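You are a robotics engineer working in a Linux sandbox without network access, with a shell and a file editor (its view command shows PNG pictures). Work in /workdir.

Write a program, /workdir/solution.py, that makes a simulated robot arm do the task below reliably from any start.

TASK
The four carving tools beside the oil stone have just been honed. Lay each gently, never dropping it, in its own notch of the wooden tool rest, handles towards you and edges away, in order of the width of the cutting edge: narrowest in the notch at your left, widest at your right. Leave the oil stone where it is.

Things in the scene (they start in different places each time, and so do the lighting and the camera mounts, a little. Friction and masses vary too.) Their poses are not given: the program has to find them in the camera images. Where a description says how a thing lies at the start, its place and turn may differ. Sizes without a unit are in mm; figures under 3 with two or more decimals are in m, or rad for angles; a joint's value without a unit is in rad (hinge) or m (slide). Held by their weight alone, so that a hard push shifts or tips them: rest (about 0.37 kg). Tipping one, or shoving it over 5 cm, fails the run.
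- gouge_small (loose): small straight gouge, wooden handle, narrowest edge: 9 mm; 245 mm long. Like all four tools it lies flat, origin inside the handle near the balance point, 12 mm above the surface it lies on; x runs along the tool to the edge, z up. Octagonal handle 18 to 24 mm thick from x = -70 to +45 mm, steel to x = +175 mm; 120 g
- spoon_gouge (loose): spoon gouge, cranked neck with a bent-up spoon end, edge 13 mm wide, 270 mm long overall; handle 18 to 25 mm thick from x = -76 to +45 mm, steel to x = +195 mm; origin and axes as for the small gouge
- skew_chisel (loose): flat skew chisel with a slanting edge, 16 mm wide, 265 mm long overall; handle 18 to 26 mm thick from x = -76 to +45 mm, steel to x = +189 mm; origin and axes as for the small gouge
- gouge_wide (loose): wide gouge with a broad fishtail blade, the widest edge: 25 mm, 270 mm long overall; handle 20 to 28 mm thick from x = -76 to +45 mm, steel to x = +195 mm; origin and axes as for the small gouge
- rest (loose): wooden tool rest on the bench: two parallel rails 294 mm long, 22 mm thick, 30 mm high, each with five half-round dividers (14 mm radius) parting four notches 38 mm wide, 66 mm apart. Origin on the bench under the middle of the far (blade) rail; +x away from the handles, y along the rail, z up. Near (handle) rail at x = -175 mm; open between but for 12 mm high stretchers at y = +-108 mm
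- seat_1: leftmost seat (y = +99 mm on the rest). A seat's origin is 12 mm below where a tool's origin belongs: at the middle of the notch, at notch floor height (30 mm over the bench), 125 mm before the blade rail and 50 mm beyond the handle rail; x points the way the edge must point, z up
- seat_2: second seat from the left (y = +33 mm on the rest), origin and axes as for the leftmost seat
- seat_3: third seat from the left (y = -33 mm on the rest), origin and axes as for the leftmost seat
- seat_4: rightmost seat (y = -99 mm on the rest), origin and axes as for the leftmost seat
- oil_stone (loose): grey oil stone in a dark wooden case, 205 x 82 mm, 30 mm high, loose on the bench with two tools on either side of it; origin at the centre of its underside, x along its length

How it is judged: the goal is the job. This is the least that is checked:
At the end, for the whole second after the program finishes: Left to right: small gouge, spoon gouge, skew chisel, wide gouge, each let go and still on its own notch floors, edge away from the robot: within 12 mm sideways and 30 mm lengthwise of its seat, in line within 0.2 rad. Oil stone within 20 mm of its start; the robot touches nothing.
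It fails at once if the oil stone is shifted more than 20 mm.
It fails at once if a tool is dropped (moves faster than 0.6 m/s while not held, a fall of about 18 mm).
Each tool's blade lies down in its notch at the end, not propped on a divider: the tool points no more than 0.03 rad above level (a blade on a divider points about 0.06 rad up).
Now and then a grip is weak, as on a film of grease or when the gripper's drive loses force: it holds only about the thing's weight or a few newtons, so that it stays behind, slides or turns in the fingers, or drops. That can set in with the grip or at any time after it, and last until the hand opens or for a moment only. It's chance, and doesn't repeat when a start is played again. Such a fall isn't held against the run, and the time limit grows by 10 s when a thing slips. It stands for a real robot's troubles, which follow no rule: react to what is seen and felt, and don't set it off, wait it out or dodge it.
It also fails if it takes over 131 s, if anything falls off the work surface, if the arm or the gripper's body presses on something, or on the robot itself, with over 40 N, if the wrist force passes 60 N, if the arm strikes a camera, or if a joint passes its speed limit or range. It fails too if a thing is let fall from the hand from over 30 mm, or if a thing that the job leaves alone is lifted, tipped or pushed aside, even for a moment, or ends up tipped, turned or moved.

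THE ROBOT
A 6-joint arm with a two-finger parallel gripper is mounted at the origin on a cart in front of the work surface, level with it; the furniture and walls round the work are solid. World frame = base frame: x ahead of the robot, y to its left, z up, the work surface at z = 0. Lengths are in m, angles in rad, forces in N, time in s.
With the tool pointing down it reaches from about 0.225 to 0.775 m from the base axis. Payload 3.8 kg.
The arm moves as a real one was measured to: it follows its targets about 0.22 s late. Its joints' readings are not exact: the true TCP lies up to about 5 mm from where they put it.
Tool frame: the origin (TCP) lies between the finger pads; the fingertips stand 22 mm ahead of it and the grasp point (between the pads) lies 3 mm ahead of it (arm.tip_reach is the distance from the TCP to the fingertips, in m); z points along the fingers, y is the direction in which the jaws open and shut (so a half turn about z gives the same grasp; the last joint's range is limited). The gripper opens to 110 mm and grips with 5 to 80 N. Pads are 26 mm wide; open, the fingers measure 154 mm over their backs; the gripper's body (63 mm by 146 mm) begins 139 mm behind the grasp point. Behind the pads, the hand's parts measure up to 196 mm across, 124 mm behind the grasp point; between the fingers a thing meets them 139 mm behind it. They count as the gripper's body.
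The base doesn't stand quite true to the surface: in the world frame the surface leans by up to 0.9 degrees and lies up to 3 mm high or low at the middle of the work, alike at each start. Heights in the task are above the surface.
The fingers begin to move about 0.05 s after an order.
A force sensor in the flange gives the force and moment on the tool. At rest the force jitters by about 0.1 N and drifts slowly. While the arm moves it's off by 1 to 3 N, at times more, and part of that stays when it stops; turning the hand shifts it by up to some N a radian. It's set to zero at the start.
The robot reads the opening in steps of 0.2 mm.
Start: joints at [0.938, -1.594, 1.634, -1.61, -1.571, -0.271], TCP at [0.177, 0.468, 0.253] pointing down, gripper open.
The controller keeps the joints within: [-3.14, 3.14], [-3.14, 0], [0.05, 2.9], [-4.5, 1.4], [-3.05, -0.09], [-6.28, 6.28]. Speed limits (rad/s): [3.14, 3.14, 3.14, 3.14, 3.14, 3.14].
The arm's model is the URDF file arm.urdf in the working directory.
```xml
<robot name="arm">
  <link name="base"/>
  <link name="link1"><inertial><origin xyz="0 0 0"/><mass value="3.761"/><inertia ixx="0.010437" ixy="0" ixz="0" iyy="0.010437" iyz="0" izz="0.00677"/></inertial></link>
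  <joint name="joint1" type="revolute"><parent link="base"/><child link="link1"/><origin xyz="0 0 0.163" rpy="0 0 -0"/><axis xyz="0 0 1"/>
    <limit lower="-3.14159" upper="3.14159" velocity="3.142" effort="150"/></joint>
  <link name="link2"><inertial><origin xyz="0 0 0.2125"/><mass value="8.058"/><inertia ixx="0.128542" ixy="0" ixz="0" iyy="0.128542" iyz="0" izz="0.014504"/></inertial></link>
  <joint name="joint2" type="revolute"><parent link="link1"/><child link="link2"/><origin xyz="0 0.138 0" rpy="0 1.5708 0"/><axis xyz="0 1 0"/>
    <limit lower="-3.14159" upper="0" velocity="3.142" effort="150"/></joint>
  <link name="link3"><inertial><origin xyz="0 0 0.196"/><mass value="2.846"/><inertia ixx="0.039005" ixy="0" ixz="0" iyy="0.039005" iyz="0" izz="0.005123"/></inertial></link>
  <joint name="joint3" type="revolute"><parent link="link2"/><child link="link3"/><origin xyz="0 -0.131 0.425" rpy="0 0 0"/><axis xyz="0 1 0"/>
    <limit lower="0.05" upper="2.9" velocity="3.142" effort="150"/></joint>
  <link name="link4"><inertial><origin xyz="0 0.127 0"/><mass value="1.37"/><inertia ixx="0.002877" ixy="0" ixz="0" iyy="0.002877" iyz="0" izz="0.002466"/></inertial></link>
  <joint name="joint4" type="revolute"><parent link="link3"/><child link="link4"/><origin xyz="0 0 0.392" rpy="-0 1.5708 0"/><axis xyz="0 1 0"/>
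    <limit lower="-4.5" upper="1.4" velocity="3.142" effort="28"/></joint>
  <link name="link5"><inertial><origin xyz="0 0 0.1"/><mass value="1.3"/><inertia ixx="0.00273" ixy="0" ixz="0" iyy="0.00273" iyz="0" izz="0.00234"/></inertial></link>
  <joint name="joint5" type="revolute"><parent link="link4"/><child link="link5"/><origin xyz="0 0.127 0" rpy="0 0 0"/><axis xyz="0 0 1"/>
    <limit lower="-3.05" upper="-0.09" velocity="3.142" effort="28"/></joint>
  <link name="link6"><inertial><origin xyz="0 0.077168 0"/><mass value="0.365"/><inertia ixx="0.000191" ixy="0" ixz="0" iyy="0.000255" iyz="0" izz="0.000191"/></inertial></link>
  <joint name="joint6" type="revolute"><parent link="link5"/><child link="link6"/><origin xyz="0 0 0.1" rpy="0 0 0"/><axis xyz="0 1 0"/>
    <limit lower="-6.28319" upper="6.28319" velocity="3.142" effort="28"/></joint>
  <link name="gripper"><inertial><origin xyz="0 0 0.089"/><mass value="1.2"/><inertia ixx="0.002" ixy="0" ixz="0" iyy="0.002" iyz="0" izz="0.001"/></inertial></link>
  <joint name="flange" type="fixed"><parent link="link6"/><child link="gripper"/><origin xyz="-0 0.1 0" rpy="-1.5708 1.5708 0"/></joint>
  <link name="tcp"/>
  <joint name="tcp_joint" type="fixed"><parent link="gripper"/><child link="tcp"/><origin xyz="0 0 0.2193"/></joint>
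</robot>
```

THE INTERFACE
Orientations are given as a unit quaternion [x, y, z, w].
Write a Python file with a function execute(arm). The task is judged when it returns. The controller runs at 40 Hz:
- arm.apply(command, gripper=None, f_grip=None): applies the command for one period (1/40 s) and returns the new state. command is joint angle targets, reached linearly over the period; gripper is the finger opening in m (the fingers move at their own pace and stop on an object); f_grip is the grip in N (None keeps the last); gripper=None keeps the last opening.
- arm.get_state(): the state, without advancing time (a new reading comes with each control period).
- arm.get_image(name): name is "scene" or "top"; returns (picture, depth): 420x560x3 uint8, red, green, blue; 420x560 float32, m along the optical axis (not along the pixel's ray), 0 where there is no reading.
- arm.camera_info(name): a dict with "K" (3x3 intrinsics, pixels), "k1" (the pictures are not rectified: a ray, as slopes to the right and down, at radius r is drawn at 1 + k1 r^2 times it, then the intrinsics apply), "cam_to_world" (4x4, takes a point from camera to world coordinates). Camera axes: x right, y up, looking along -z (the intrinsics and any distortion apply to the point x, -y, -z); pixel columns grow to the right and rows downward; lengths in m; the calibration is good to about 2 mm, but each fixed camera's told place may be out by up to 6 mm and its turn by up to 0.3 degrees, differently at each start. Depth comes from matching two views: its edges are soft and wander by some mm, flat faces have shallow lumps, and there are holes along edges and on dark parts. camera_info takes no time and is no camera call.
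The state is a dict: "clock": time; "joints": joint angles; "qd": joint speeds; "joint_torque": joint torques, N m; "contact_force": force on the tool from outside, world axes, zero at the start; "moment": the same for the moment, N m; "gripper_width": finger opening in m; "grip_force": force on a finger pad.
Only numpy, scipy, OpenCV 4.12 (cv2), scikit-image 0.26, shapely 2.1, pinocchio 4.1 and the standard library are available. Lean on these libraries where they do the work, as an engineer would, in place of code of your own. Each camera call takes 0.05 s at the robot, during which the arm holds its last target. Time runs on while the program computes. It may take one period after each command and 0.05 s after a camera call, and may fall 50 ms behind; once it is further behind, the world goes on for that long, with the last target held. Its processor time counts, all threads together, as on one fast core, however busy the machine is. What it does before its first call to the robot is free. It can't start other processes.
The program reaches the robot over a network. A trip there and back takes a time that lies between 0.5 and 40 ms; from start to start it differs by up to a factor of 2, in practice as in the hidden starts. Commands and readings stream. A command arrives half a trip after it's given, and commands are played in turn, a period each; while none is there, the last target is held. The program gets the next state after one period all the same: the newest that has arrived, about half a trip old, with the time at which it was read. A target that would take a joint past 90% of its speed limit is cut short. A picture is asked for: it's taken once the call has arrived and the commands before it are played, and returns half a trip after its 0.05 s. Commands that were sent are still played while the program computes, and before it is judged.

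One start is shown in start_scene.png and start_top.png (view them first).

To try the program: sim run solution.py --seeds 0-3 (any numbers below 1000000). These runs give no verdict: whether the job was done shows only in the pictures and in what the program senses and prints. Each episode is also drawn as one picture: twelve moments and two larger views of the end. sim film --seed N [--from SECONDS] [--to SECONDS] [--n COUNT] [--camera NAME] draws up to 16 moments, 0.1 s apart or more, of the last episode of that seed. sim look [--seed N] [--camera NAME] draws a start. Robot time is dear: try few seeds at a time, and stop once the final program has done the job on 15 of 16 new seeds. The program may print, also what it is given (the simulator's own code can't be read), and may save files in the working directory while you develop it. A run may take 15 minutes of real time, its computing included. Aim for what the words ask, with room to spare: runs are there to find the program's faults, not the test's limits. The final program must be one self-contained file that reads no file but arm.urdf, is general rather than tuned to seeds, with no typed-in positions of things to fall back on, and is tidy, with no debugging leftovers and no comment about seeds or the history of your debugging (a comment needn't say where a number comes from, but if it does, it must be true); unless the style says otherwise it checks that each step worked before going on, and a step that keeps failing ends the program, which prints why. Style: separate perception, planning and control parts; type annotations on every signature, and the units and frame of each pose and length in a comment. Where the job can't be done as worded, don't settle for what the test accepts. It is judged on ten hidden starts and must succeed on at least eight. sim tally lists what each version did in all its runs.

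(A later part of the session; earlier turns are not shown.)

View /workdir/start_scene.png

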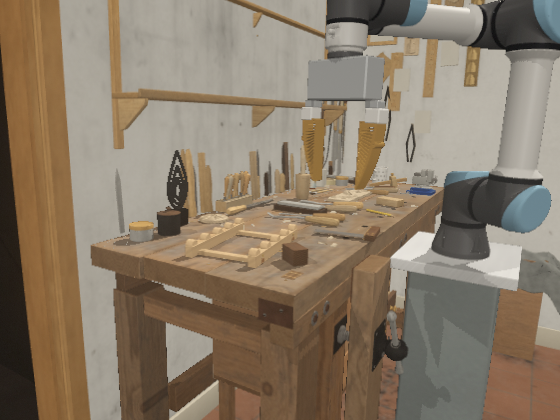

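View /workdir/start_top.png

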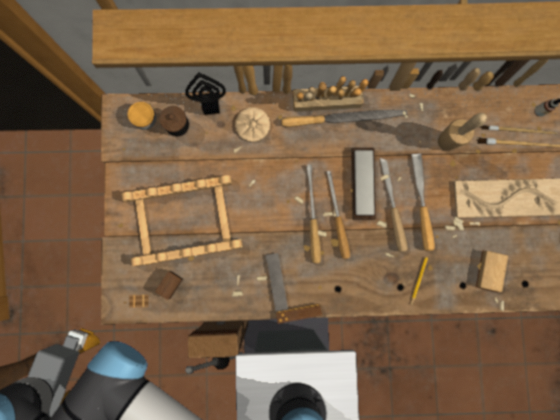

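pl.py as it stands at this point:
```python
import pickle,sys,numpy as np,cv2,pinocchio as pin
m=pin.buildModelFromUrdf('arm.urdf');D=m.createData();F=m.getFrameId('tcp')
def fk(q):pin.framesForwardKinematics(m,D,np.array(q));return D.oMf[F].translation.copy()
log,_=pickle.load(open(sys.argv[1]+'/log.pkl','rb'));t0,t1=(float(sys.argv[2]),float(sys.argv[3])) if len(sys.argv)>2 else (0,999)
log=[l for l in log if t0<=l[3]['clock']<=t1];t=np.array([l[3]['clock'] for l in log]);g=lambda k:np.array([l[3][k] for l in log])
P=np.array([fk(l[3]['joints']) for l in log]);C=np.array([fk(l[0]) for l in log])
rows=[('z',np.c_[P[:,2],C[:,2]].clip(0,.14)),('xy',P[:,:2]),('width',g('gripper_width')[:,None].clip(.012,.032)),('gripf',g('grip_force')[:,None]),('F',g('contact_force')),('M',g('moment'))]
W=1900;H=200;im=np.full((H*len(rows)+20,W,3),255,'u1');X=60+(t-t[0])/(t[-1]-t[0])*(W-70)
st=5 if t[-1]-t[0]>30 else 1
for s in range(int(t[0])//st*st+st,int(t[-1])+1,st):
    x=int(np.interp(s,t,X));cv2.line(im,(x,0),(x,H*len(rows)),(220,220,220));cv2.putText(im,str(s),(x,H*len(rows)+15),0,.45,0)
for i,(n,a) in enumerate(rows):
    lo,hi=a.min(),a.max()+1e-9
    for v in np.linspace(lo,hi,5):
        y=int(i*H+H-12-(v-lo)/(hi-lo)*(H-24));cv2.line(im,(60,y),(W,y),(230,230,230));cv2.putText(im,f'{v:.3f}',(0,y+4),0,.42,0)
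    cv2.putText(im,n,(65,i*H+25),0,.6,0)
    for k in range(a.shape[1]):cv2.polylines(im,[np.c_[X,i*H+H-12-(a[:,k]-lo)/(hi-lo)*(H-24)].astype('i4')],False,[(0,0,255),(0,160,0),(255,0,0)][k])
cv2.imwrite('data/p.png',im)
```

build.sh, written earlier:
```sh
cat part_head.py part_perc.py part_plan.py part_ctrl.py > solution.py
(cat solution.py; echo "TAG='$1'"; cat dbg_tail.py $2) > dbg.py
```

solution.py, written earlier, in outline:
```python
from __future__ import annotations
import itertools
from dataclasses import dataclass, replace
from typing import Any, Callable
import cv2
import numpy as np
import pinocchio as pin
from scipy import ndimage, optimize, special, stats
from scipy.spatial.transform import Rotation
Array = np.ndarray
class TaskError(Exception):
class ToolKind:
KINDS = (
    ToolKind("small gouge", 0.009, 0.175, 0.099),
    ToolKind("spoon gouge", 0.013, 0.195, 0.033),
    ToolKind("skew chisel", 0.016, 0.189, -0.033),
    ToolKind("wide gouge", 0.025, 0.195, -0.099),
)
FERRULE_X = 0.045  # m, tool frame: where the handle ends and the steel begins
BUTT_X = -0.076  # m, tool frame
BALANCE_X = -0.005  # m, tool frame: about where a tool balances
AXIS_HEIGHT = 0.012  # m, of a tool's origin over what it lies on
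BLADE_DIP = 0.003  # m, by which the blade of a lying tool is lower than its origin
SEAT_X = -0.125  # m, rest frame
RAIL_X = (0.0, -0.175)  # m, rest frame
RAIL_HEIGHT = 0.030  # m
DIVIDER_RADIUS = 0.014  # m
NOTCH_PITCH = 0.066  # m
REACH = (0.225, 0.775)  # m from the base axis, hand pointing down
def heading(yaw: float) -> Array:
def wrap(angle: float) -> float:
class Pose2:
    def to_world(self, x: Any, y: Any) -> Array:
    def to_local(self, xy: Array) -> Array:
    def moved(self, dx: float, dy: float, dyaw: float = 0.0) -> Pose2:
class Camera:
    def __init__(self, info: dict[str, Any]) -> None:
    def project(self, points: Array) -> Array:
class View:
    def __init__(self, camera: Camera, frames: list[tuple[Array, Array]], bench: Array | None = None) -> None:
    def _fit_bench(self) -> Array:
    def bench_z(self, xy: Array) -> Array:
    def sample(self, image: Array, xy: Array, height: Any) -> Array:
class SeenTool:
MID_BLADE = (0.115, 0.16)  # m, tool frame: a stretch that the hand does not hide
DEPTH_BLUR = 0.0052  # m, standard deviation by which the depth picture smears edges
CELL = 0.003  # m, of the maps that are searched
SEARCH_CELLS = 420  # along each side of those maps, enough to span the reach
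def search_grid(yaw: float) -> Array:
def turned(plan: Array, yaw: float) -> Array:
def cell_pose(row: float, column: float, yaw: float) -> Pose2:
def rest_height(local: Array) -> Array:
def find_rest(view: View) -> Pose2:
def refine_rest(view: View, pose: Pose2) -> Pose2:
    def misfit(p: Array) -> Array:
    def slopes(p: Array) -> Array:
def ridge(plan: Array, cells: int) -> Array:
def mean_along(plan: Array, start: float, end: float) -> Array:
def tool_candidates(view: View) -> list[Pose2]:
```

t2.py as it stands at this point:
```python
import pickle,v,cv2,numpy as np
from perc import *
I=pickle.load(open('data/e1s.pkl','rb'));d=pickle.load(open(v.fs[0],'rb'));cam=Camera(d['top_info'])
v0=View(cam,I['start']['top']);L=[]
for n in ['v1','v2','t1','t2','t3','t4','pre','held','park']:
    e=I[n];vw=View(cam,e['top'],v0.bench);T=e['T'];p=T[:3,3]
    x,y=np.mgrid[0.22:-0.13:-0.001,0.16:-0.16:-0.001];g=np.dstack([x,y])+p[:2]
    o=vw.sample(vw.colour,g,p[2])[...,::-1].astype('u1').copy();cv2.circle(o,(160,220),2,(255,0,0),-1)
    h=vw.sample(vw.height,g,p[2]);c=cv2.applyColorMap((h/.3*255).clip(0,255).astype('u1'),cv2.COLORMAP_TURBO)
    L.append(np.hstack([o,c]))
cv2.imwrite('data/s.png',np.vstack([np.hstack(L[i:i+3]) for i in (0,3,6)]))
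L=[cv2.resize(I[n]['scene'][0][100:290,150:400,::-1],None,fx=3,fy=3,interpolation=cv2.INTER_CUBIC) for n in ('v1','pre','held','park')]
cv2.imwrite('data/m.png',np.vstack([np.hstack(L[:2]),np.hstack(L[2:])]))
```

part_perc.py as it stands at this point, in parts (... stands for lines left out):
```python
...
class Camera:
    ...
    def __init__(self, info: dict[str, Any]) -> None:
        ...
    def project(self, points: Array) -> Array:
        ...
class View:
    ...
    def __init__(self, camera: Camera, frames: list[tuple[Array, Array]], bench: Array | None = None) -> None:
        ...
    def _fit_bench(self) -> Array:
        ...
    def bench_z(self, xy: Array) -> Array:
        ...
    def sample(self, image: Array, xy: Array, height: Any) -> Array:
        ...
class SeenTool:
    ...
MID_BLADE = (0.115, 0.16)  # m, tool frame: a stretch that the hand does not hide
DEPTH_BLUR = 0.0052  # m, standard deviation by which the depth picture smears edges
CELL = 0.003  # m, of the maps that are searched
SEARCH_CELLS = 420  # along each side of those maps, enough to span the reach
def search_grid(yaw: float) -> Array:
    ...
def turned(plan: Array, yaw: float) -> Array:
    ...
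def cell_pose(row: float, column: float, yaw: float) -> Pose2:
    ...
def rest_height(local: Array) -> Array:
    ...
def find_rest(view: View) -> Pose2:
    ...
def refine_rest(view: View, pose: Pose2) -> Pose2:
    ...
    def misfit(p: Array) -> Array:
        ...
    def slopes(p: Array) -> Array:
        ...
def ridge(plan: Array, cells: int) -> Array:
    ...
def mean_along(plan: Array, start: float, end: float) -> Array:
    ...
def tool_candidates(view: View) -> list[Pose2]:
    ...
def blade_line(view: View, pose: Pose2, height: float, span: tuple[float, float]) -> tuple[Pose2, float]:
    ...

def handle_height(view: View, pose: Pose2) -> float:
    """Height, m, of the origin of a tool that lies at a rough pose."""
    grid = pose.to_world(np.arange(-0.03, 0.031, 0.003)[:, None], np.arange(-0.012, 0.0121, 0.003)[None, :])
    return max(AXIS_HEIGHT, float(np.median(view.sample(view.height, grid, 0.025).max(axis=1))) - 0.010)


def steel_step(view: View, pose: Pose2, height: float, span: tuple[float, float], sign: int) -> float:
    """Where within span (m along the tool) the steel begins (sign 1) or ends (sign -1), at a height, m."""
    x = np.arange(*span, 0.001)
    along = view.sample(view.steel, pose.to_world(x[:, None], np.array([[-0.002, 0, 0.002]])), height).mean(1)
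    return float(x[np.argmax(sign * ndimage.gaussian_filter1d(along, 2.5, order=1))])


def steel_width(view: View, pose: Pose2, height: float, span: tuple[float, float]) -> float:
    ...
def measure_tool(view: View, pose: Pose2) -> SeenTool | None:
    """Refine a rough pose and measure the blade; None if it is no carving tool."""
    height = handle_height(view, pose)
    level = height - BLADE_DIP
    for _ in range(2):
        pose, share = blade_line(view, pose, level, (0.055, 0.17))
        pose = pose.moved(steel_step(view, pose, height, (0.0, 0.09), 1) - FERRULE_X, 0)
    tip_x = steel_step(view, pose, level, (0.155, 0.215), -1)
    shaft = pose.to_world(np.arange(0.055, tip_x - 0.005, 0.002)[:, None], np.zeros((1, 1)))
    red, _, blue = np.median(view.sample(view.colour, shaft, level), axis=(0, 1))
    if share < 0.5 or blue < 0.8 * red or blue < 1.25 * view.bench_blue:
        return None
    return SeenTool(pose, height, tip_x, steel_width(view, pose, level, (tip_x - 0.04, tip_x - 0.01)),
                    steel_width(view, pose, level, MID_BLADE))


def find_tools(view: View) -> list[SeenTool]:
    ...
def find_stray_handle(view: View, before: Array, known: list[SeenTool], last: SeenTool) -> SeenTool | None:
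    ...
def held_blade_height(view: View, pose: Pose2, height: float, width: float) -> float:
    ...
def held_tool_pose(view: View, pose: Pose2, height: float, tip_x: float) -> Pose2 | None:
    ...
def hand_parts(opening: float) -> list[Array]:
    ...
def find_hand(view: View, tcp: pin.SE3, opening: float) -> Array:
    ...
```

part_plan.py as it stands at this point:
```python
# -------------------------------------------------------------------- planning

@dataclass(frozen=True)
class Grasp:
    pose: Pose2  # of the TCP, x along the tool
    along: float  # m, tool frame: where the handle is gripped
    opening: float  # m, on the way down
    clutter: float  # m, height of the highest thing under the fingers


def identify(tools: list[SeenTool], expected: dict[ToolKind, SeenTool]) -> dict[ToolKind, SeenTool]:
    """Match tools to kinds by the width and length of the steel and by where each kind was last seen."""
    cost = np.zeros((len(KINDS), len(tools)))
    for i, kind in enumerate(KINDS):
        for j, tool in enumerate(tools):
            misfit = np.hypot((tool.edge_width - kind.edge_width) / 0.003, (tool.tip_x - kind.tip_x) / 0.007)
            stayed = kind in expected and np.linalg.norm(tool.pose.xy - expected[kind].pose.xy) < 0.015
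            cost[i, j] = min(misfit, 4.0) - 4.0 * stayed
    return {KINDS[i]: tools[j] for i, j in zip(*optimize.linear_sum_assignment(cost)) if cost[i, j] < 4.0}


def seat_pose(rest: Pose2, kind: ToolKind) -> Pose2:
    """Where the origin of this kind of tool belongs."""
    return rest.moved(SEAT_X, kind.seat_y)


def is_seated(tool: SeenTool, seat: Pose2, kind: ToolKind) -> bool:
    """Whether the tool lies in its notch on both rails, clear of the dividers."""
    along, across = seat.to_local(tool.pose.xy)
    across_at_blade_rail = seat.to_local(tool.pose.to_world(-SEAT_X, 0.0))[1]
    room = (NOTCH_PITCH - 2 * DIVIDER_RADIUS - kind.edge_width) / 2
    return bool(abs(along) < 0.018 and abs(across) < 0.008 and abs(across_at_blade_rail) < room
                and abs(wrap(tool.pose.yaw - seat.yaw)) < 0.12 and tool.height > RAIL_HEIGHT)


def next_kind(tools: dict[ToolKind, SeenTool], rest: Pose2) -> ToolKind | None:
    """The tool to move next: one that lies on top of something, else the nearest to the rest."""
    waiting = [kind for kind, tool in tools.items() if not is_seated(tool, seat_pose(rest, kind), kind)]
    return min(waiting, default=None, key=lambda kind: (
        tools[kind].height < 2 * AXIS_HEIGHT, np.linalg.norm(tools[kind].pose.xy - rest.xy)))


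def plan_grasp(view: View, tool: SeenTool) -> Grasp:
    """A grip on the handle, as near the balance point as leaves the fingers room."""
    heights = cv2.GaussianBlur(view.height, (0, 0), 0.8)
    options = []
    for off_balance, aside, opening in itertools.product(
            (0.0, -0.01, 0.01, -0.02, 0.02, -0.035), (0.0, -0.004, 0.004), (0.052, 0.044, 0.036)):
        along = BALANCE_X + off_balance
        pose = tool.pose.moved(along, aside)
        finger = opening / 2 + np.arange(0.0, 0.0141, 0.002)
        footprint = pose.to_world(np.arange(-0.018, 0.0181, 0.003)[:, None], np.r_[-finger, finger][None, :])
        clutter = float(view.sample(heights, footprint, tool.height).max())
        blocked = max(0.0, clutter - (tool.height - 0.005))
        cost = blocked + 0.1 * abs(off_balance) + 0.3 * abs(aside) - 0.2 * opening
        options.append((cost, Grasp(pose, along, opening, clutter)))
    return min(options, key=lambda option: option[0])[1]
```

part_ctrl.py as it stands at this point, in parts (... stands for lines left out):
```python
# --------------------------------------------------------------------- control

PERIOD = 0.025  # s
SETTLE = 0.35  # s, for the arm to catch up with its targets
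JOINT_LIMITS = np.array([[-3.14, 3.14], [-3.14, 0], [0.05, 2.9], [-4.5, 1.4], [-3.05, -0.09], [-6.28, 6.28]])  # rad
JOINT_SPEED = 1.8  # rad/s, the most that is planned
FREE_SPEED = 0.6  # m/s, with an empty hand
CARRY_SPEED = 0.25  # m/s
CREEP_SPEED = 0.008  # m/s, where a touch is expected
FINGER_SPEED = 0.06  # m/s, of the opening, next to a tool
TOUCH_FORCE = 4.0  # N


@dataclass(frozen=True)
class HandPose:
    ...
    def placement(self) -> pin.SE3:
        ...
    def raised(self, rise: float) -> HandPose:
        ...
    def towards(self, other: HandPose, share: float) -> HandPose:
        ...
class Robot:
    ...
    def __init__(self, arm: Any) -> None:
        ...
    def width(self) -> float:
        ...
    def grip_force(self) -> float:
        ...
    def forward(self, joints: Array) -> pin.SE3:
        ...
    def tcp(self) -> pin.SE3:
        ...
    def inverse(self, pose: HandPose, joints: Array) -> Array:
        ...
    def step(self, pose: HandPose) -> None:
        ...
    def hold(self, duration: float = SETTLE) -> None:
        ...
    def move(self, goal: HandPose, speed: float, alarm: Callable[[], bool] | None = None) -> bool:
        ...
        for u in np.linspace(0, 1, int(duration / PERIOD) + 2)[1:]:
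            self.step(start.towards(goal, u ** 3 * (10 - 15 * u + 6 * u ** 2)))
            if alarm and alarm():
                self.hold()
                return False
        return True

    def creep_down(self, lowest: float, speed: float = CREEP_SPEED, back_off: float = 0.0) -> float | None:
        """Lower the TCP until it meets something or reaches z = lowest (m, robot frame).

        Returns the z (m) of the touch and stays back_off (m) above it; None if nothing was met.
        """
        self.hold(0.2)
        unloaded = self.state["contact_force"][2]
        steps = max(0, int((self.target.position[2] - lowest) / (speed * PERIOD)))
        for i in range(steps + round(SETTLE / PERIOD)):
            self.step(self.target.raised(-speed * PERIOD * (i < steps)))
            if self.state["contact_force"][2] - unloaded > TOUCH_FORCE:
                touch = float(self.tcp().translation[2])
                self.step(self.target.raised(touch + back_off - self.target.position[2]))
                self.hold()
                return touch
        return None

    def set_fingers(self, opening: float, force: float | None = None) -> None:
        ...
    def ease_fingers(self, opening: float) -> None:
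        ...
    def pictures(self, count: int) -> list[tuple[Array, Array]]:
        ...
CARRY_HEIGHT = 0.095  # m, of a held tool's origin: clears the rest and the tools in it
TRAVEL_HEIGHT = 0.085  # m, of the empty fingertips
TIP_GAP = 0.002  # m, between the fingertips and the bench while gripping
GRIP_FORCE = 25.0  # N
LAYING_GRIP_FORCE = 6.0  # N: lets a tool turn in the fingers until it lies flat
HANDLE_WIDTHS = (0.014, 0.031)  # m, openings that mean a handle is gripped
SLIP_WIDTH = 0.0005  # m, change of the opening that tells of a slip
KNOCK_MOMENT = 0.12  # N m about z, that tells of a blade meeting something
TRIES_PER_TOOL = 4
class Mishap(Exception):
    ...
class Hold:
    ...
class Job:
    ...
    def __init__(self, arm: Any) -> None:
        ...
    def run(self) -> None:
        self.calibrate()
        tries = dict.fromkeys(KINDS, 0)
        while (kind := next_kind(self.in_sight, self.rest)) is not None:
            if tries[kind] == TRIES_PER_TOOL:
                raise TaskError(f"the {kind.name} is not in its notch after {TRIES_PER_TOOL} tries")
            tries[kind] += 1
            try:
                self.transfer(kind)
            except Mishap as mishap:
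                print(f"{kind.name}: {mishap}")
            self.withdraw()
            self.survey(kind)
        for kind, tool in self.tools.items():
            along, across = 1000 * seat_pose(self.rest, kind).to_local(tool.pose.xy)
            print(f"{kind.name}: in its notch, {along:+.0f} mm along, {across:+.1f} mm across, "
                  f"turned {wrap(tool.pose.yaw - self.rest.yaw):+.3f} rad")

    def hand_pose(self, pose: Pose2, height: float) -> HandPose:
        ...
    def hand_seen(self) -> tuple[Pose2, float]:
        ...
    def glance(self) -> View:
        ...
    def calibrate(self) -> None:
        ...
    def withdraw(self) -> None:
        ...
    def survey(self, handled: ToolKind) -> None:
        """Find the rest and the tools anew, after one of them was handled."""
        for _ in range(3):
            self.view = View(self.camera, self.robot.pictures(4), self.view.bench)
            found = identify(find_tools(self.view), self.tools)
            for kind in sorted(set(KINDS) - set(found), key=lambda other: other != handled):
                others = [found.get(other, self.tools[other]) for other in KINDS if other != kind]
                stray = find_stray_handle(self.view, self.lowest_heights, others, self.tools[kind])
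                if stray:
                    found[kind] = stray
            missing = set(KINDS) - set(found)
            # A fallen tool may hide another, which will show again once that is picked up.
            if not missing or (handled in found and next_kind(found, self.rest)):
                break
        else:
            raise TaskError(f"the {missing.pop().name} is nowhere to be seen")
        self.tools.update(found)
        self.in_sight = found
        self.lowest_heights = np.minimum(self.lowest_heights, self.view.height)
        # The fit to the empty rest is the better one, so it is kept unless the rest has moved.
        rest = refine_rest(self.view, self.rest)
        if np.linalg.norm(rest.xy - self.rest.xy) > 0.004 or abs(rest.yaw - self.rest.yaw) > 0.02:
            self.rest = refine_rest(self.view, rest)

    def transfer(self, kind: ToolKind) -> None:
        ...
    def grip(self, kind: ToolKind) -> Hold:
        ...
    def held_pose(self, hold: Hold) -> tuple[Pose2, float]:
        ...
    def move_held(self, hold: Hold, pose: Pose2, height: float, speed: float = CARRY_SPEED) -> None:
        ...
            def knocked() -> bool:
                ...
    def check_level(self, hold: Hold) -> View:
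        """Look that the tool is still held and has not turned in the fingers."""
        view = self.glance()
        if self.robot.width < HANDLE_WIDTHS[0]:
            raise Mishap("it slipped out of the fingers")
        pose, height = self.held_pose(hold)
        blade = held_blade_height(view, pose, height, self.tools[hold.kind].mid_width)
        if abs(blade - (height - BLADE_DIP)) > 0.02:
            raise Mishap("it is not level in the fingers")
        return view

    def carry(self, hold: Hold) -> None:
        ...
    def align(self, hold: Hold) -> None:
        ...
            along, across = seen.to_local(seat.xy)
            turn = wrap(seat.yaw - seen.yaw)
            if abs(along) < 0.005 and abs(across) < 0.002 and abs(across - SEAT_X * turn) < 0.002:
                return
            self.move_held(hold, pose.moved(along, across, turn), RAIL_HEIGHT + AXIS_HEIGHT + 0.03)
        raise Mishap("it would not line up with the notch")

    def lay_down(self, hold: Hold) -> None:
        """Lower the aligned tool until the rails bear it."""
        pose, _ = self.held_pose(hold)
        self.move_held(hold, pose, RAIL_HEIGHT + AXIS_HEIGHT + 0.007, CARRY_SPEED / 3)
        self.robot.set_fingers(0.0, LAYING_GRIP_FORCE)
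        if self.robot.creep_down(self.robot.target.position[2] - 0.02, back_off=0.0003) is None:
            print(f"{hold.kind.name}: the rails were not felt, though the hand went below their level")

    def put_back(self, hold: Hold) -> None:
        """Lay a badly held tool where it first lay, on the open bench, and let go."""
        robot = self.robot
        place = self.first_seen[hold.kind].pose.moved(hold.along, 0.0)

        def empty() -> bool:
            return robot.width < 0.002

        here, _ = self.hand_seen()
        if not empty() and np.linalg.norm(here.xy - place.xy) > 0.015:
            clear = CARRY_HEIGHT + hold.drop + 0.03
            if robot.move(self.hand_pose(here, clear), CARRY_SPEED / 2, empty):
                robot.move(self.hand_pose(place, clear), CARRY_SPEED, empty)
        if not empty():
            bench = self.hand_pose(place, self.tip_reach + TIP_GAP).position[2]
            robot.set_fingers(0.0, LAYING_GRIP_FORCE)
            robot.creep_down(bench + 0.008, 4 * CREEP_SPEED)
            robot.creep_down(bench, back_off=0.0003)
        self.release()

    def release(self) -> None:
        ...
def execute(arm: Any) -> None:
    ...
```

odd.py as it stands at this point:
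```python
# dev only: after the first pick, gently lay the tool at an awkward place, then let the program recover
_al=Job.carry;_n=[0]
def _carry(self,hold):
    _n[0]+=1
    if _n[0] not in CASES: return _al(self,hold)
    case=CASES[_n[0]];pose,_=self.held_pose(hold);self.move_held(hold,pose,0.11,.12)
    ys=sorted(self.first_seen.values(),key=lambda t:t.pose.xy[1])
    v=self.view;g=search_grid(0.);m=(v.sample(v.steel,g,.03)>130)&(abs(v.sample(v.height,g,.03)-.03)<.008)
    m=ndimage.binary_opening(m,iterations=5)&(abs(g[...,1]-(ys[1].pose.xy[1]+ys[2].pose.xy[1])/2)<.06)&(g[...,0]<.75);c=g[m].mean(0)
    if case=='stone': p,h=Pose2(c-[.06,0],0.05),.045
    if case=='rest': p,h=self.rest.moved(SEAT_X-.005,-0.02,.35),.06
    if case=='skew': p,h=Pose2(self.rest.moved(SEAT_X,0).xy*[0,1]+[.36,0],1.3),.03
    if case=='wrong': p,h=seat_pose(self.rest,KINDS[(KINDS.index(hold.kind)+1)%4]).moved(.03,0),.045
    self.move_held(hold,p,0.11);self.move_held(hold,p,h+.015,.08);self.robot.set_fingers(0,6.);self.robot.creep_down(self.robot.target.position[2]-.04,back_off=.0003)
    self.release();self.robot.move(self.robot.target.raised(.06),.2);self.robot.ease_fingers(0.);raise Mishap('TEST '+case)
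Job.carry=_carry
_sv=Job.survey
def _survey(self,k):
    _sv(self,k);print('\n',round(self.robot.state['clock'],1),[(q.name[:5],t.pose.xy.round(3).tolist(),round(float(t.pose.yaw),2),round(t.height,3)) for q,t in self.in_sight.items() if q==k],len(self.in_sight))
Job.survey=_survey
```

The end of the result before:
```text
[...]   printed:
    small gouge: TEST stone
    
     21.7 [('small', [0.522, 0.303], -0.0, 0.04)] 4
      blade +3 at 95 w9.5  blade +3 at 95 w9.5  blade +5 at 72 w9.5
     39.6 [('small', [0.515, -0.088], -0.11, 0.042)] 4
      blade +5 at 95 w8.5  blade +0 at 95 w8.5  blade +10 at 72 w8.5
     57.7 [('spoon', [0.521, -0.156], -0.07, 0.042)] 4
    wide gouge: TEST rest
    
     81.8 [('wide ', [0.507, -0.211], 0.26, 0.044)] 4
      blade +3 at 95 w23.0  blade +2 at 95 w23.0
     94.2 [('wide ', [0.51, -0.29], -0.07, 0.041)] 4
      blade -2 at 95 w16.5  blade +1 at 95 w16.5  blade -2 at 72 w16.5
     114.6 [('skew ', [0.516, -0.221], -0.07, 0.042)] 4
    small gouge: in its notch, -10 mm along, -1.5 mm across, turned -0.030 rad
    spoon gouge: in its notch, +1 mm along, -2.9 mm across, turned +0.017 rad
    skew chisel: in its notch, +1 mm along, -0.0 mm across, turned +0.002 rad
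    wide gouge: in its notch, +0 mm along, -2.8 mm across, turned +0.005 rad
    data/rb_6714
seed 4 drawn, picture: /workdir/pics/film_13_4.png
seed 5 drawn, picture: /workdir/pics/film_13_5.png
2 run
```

```bash
cd /workdir; cat > sv.py <<'E'
import pickle,sys,glob,numpy as np
from solution import *
L=[]
for d in sys.argv[1:]:
    log,info=pickle.load(open(d+'/log.pkl','rb'));cam=Camera(info);fs=sorted(glob.glob(d+'/i*.pkl'))
    v0=View(cam,pickle.load(open(fs[0],'rb')))
    for f in fs:
        k=int(f[-9:-4]);l=log[k-1]
        if 'survey' in l[4]:
            v=View(cam,pickle.load(open(f,'rb')),v0.bench);x,y=np.mgrid[.76:.3:-.0013,.52:-.45:-.0013]
            o=v.sample(v.colour,np.dstack([x,y]),.04)[...,::-1].astype('u1').copy()
            for t in find_tools(v):
                for p in t.pose.to_world(np.array([-.076,0,.045,t.tip_x]),0):cv2.circle(o,(int((.52-p[1])/.0013),int((.76-p[0])/.0013)),2,(255,0,0),-1)
            cv2.putText(o,f"{l[3]['clock']:.0f}",(5,20),0,.7,(255,255,255));L.append(o)
while len(L)%3:L.append(L[0]*0)
cv2.imwrite('data/s.png',np.vstack([np.hstack(L[i:i+3]) for i in range(0,len(L),3)]))
E
python3 sv.py data/rb_*; python3 pl.py data/rb_6714 20 60
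```

View /workdir/data/s.png

View /workdir/data/p.png

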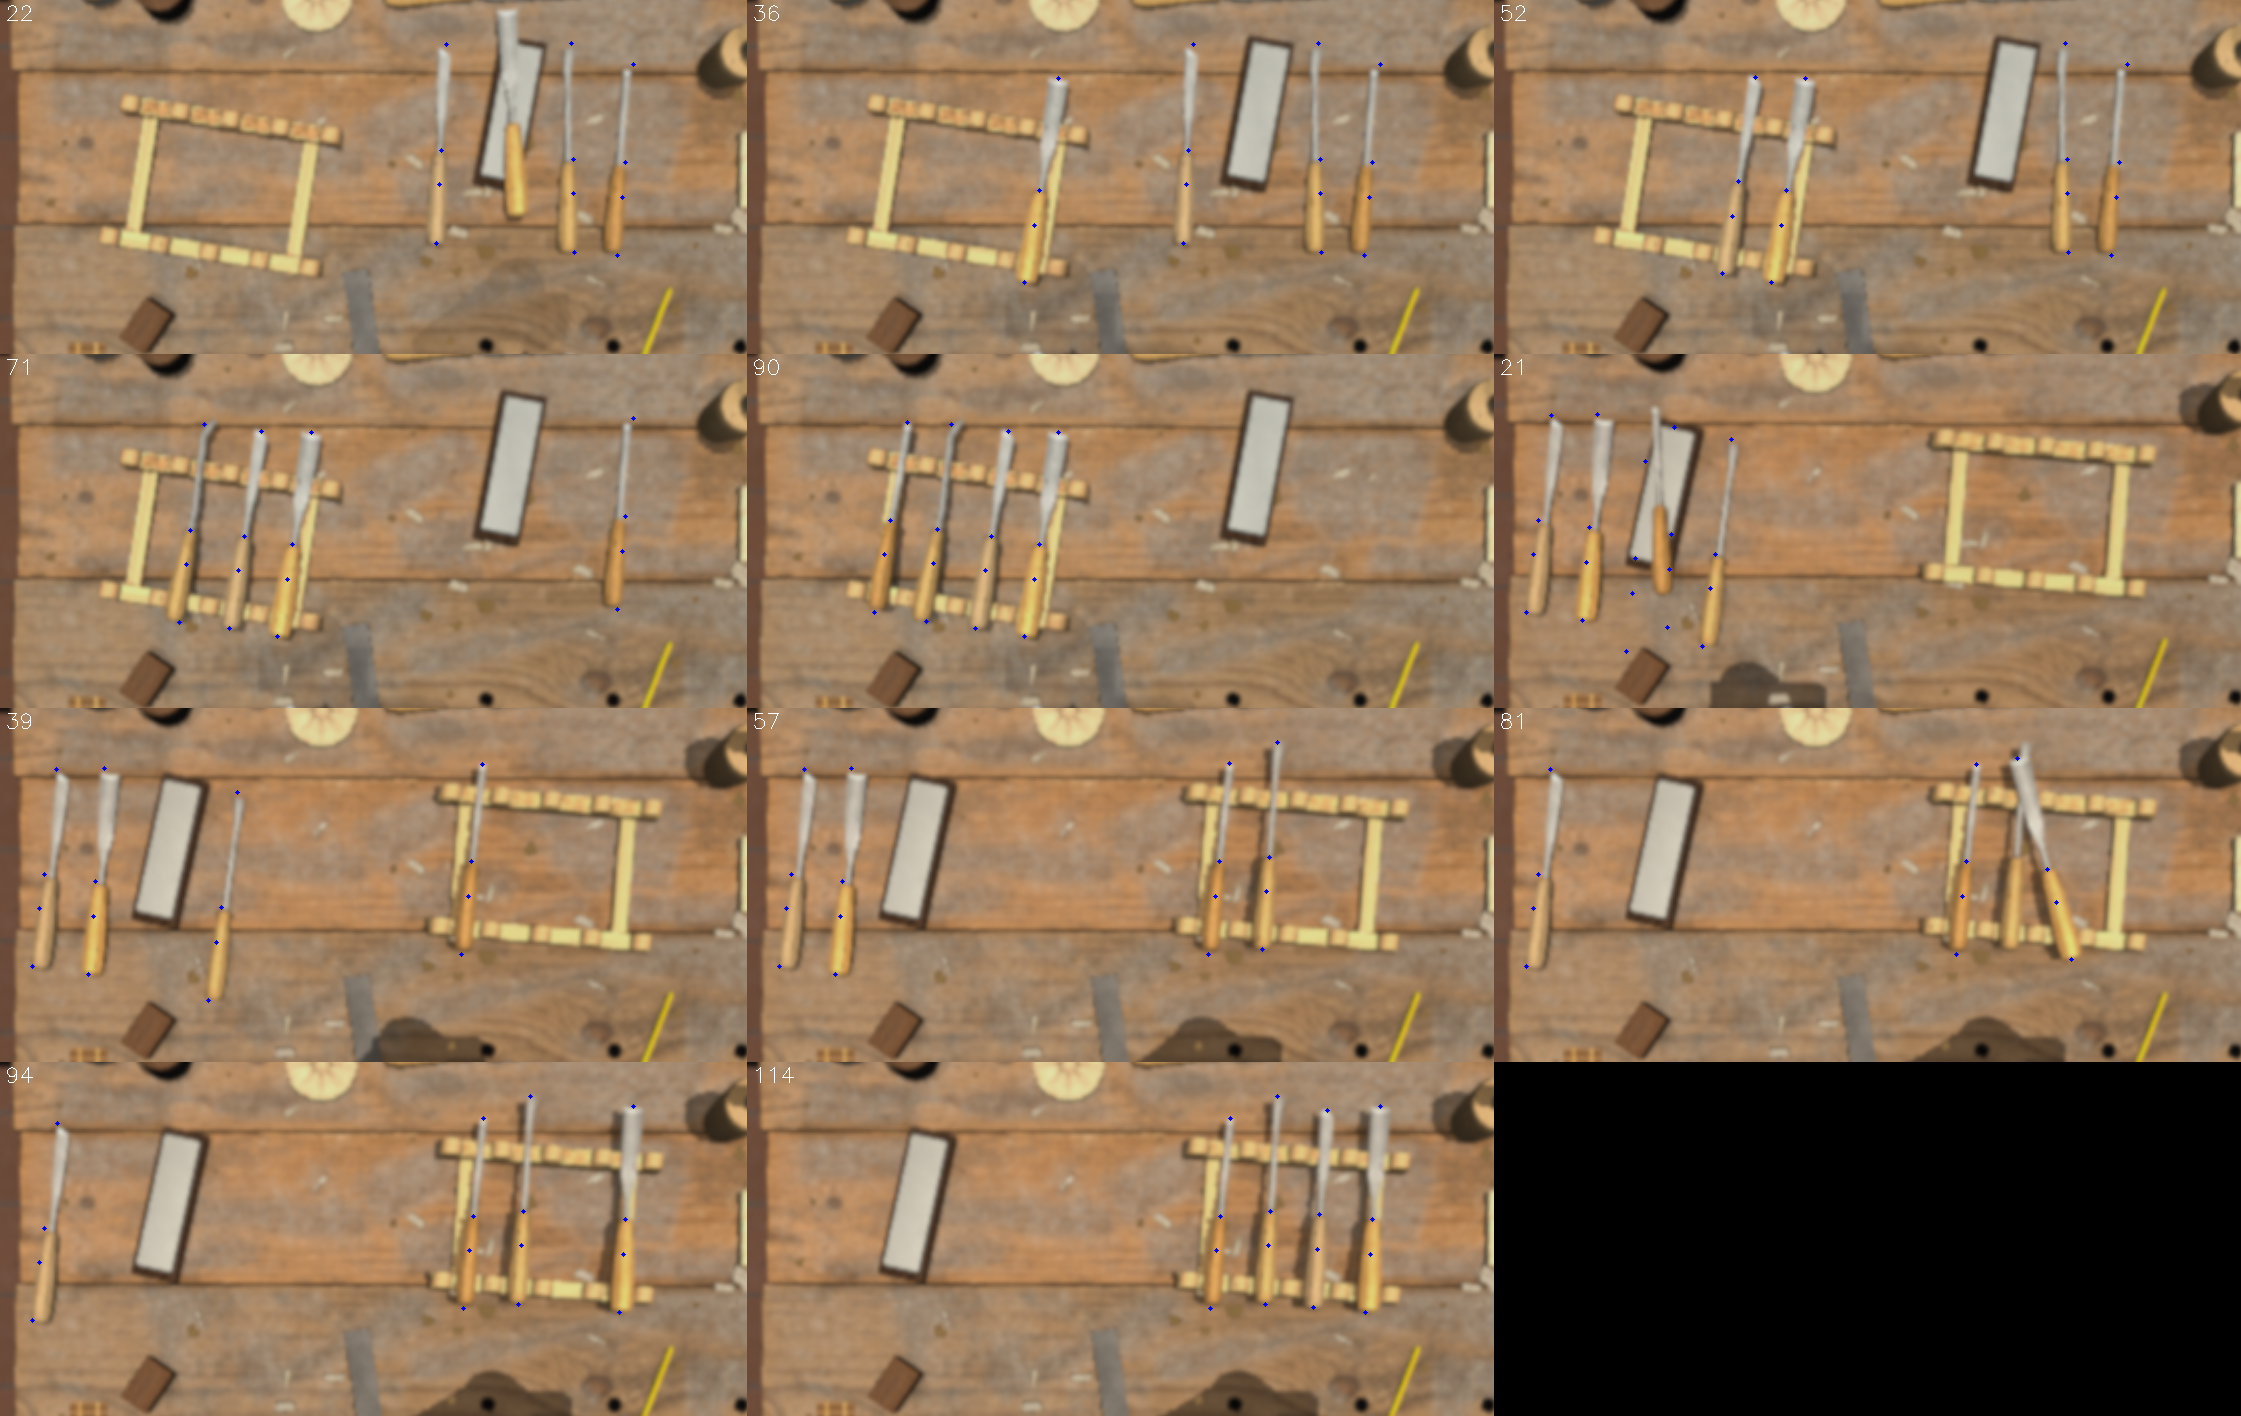

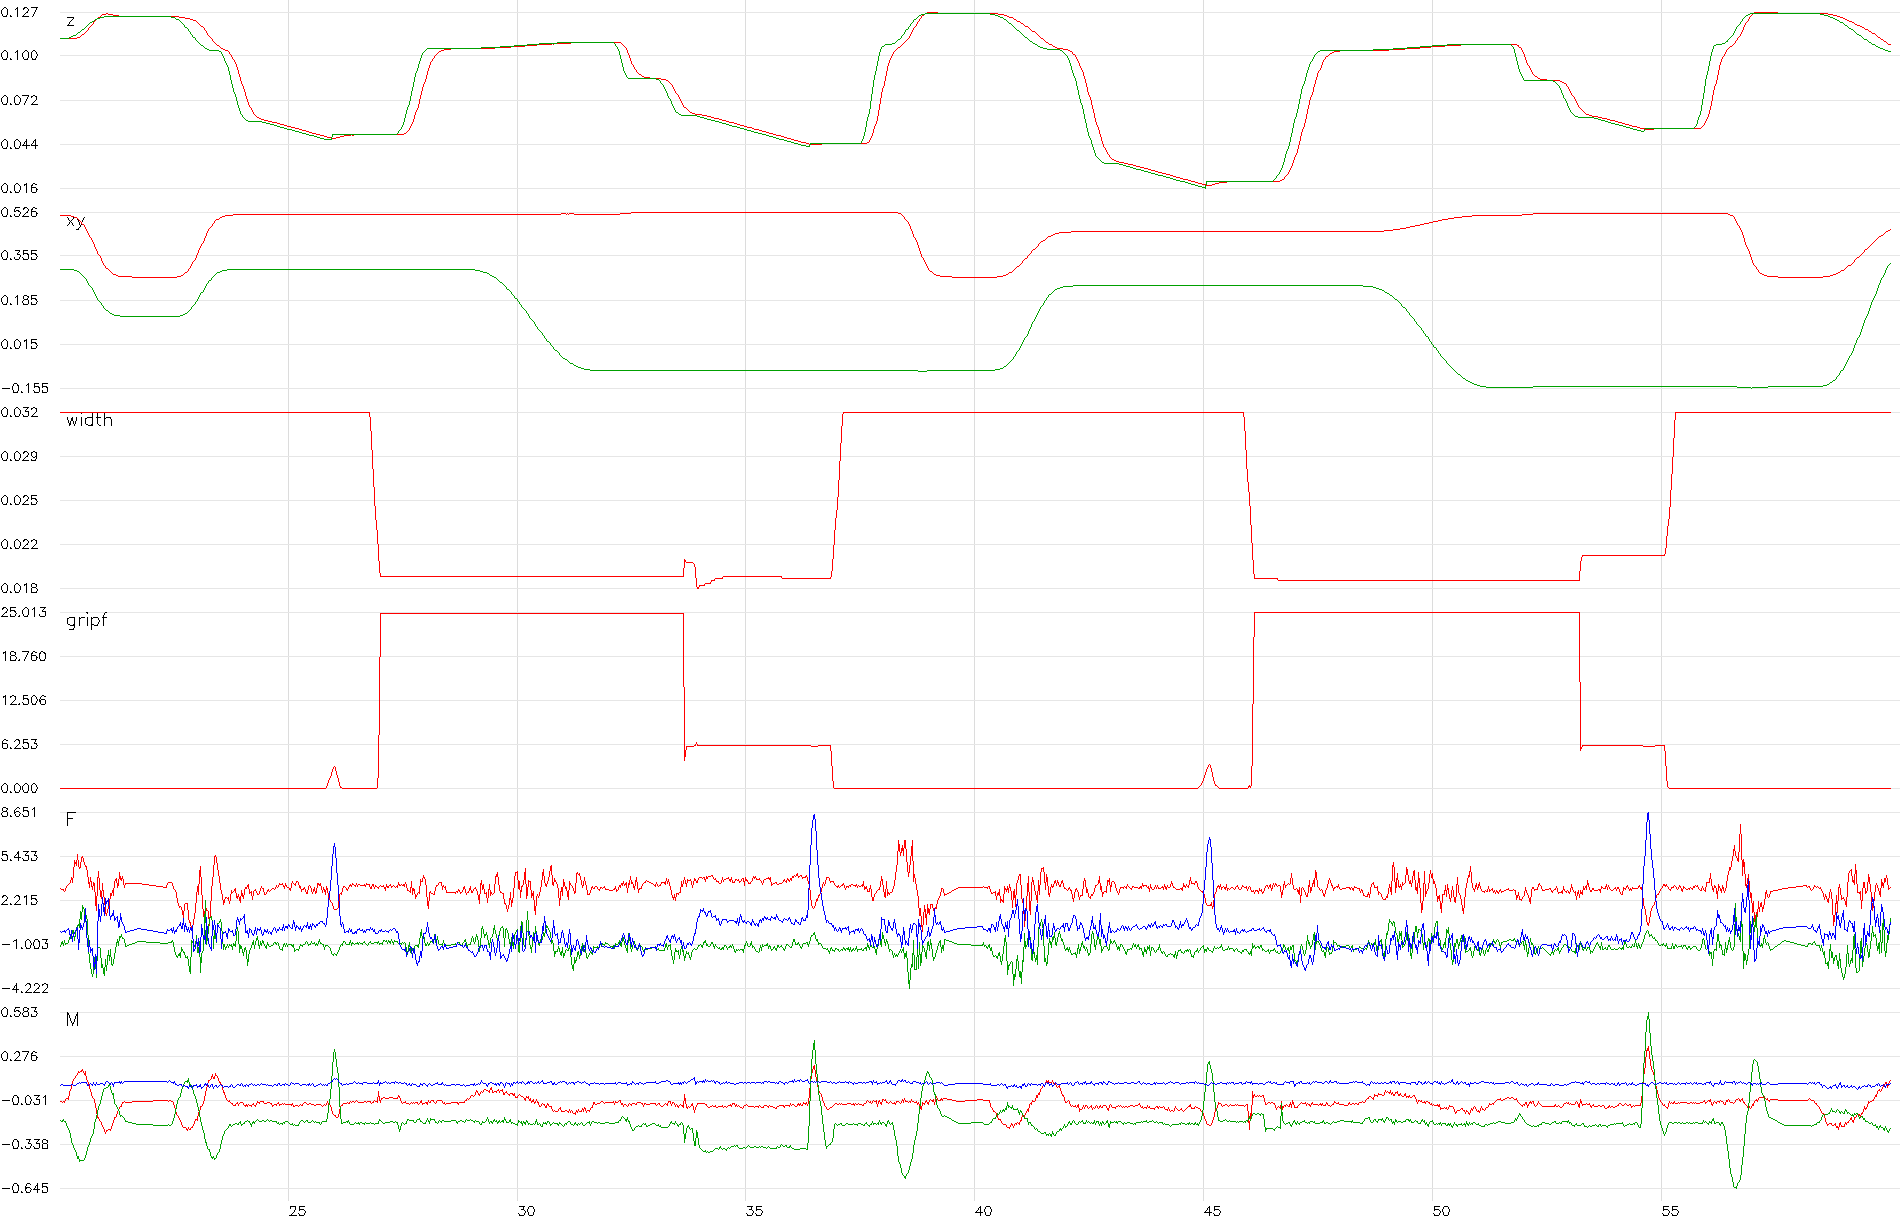

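```bash
cd /workdir; python3 - <<'E'
def sub(s,a,b):
    assert s.count(a)==1,(a,s.count(a)); return s.replace(a,b)
def between(s,a,b,new):
    i=s.index(a);j=s.index(b,i);return s[:i]+new+s[j:]
s=open('part_perc.py').read()
s=sub(s,"def steel_step",'''def has_handle(view: View, pose: Pose2, height: float) -> bool:
    """Whether raised wood lies all along the handle of a tool at this pose and height (m)."""
    y = np.arange(-0.024, 0.0241, 0.003)
    grid = pose.to_world(np.arange(-0.06, 0.036, 0.003)[:, None], y[None, :])
    heights, colour = view.sample(view.height, grid, height), view.sample(view.colour, grid, height)
    middle = len(y) // 2
    raised = heights[:, middle] - heights.min(axis=1) > 0.007
    wooden = colour[:, middle, 2] < 0.8 * colour[:, middle, 0]
    return bool(np.mean(raised & wooden & (heights[:, middle] > height - 0.004)) > 0.7)


def steel_step''')
s=sub(s,"view.bench_blue:\n","view.bench_blue or not has_handle(view, pose, height):\n")
open('part_perc.py','w').write(s)
s=open('part_plan.py').read()
s=between(s,"def next_kind","def plan_grasp",'''def next_kind(tools: dict[ToolKind, SeenTool], rest: Pose2, handled: ToolKind | None) -> ToolKind | None:
    """The tool to move next: the one last handled, else one that lies on something, else the nearest to the rest."""
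    waiting = [kind for kind, tool in tools.items() if not is_seated(tool, seat_pose(rest, kind), kind)]
    return min(waiting, default=None, key=lambda kind: (
        kind != handled, tools[kind].height < 2 * AXIS_HEIGHT, np.linalg.norm(tools[kind].pose.xy - rest.xy)))


''')
open('part_plan.py','w').write(s)
s=open('part_ctrl.py').read()
s=sub(s,"        while (kind := next_kind(self.in_sight, self.rest))","        kind = None\n        while (kind := next_kind(self.in_sight, self.rest, kind))")
s=sub(s,"next_kind(found, self.rest)","next_kind(found, self.rest, handled)")
s=sub(s,"abs(blade - (height - BLADE_DIP)) > 0.02:","not -0.02 < blade - (height - BLADE_DIP) < 0.03:")
s=between(s,"    def lay_down","    def put_back",'''    def bear_down(self, lowest: float, speed: float = CREEP_SPEED) -> bool:
        """Lower the held tool, at most to TCP z = lowest (m, robot frame); whether something bears it.

        Once one end is down the grip is eased, so that the tool turns until the other end is down too.
        """
        if self.robot.creep_down(lowest, speed) is None:
            return False
        self.robot.set_fingers(0.0, LAYING_GRIP_FORCE)
        self.robot.creep_down(lowest, speed)
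        return True

    def lay_down(self, hold: Hold) -> None:
        """Lower the aligned tool until the rails bear it."""
        pose, _ = self.held_pose(hold)
        self.move_held(hold, pose, RAIL_HEIGHT + AXIS_HEIGHT + 0.007, CARRY_SPEED / 3)
        if not self.bear_down(self.robot.target.position[2] - 0.02):
            print(f"{hold.kind.name}: the rails were not felt, though the hand went below their level")

''')
s=between(s,"            robot.set_fingers(0.0, LAYING_GRIP_FORCE)\n            robot.creep_down(bench","        self.release()\n\n    def release","""            self.bear_down(bench + 0.008, 3 * CREEP_SPEED)
            self.bear_down(bench - 0.004)
""")
s=sub(s,"back_off: float = 0.0)","back_off: float = 0.0003)")
s=sub(s,"CARRY_SPEED = 0.25","CARRY_SPEED = 0.28")
open('part_ctrl.py','w').write(s)
E
cat >> odd.py <<'E'
_ef=Robot.ease_fingers;_g=[0]
def _ease(self,o):
    if o==0 and _s._getframe(1).f_code.co_name=='grip':
        _g[0]+=1
        if _g[0] in TILTS:
            self.move(replace(self.target.raised(.003),tilt=TILTS[_g[0]]),.05);self.hold();print('TEST tilt',TILTS[_g[0]])
    _ef(self,o)
Robot.ease_fingers=_ease
E
sh build.sh c; python3 sv.py data/rb_* data/ra_*; cp data/s.png data/s0.png
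(cat hook.py; echo "CASES={1:'skew'};TILTS={3:0.25,5:-0.25}"; cat odd.py) > x.py; sh build.sh c x.py; sim run dbg.py --seeds 6-7;python3 sv.py data/rc_*
```

View /workdir/data/s.png

```text
seed 6: stopped at 131.01 s: out of time (131.01 s, 3.52 s of it while the program computed)
  peaks (forces smoothed over 0.04 s; joint_speed as a share of its limit): {'wrist_N': 11.88, 'joint_speed': 0.54}
  printed:
    small gouge: the grip changed, to 19.2 mm at 25.0 N
    small gouge: it knocked against something
    
     26.8 [('small', [0.521, 0.026], -0.12, 0.012)] 4
      blade +4 at 95 w9.5  blade +14 at 95 w9.5  blade +7 at 72 w9.5
     43.6 [('small', [0.528, 0.34], -0.05, 0.04)] 4
    TEST tilt 0.25
      blade -31 at 95 w9.0spoon gouge: it is not level in the fingers
    
     61.3 [('spoon', [0.54, -0.038], -0.11, 0.013)] 4
      blade +13 at 95 w8.5  blade -3 at 95 w8.5  blade +11 at 72 w8.5
     78.5 [('spoon', [0.525, 0.272], -0.04, 0.041)] 4
    TEST tilt -0.25
      blade +37 at 95 w22.0wide gouge: it is not level in the fingers
    
     96.6 [('wide ', [0.519, -0.2], -0.0, 0.014)] 4
      blade +1 at 95 w22.0  blade +0 at 95 w22.0  blade -0 at 72 w22.0
     113.2 [('wide ', [0.52, 0.14], -0.04, 0.044)] 4
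      blade +6 at 95 w15.5  blade +2 at 95 w15.5  blade -1 at 72 w15.5
seed 7: ran (137.17 s, 4.31 s of it while the program computed)
  peaks (forces smoothed over 0.04 s; joint_speed as a share of its limit): {'wrist_N': 10.34, 'joint_speed': 0.54}
  printed:
    skew chisel: TEST skew
    
     26.1 [('skew ', [0.364, -0.266], 1.32, 0.013)] 4
      blade +4 at 95 w15.0  blade +8 at 95 w15.0  blade +6 at 72 w15.0
     43.5 [('skew ', [0.526, -0.298], -0.08, 0.042)] 4
    TEST tilt 0.25
      blade -31 at 95 w9.5small gouge: it is not level in the fingers
    
     60.8 [('small', [0.514, 0.146], 0.04, 0.012)] 4
      blade +10 at 95 w9.5  blade +7 at 95 w9.5  blade +3 at 72 w9.5
     76.9 [('small', [0.537, -0.167], -0.09, 0.041)] 4
    TEST tilt -0.25
      blade +34 at 95 w22.0wide gouge: it is not level in the fingers
    
     96.3 [('wide ', [0.476, 0.309], 0.01, 0.013)] 4
      blade +0 at 95 w22.0  blade -1 at 95 w22.0  blade -2 at 72 w22.0
     115.4 [('wide ', [0.518, -0.365], -0.09, 0.041)] 4
      blade +24 at 95 w8.0  blade +14 at 95 w8.0  blade +6 at 72 w8.0
     135.2 [('spoon', [0.53, -0.233], -0.09, 0.04)] 4
    small gouge: in its notch, +1 mm along, -1.2 mm across, turned +0.005 rad
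    spoon gouge: in its notch, +0 mm along, -1.1 mm across, turned +0.009 rad
    skew chisel: in its notch, +3 mm along, -1.1 mm across, turned +0.017 rad
    wide gouge: in its notch, -0 mm along, -1.6 mm across, turned +0.007 rad
    data/rc_7739
seed 6 drawn, picture: /workdir/pics/film_15_6.png
seed 7 drawn, picture: /workdir/pics/film_15_7.png
2 run
```

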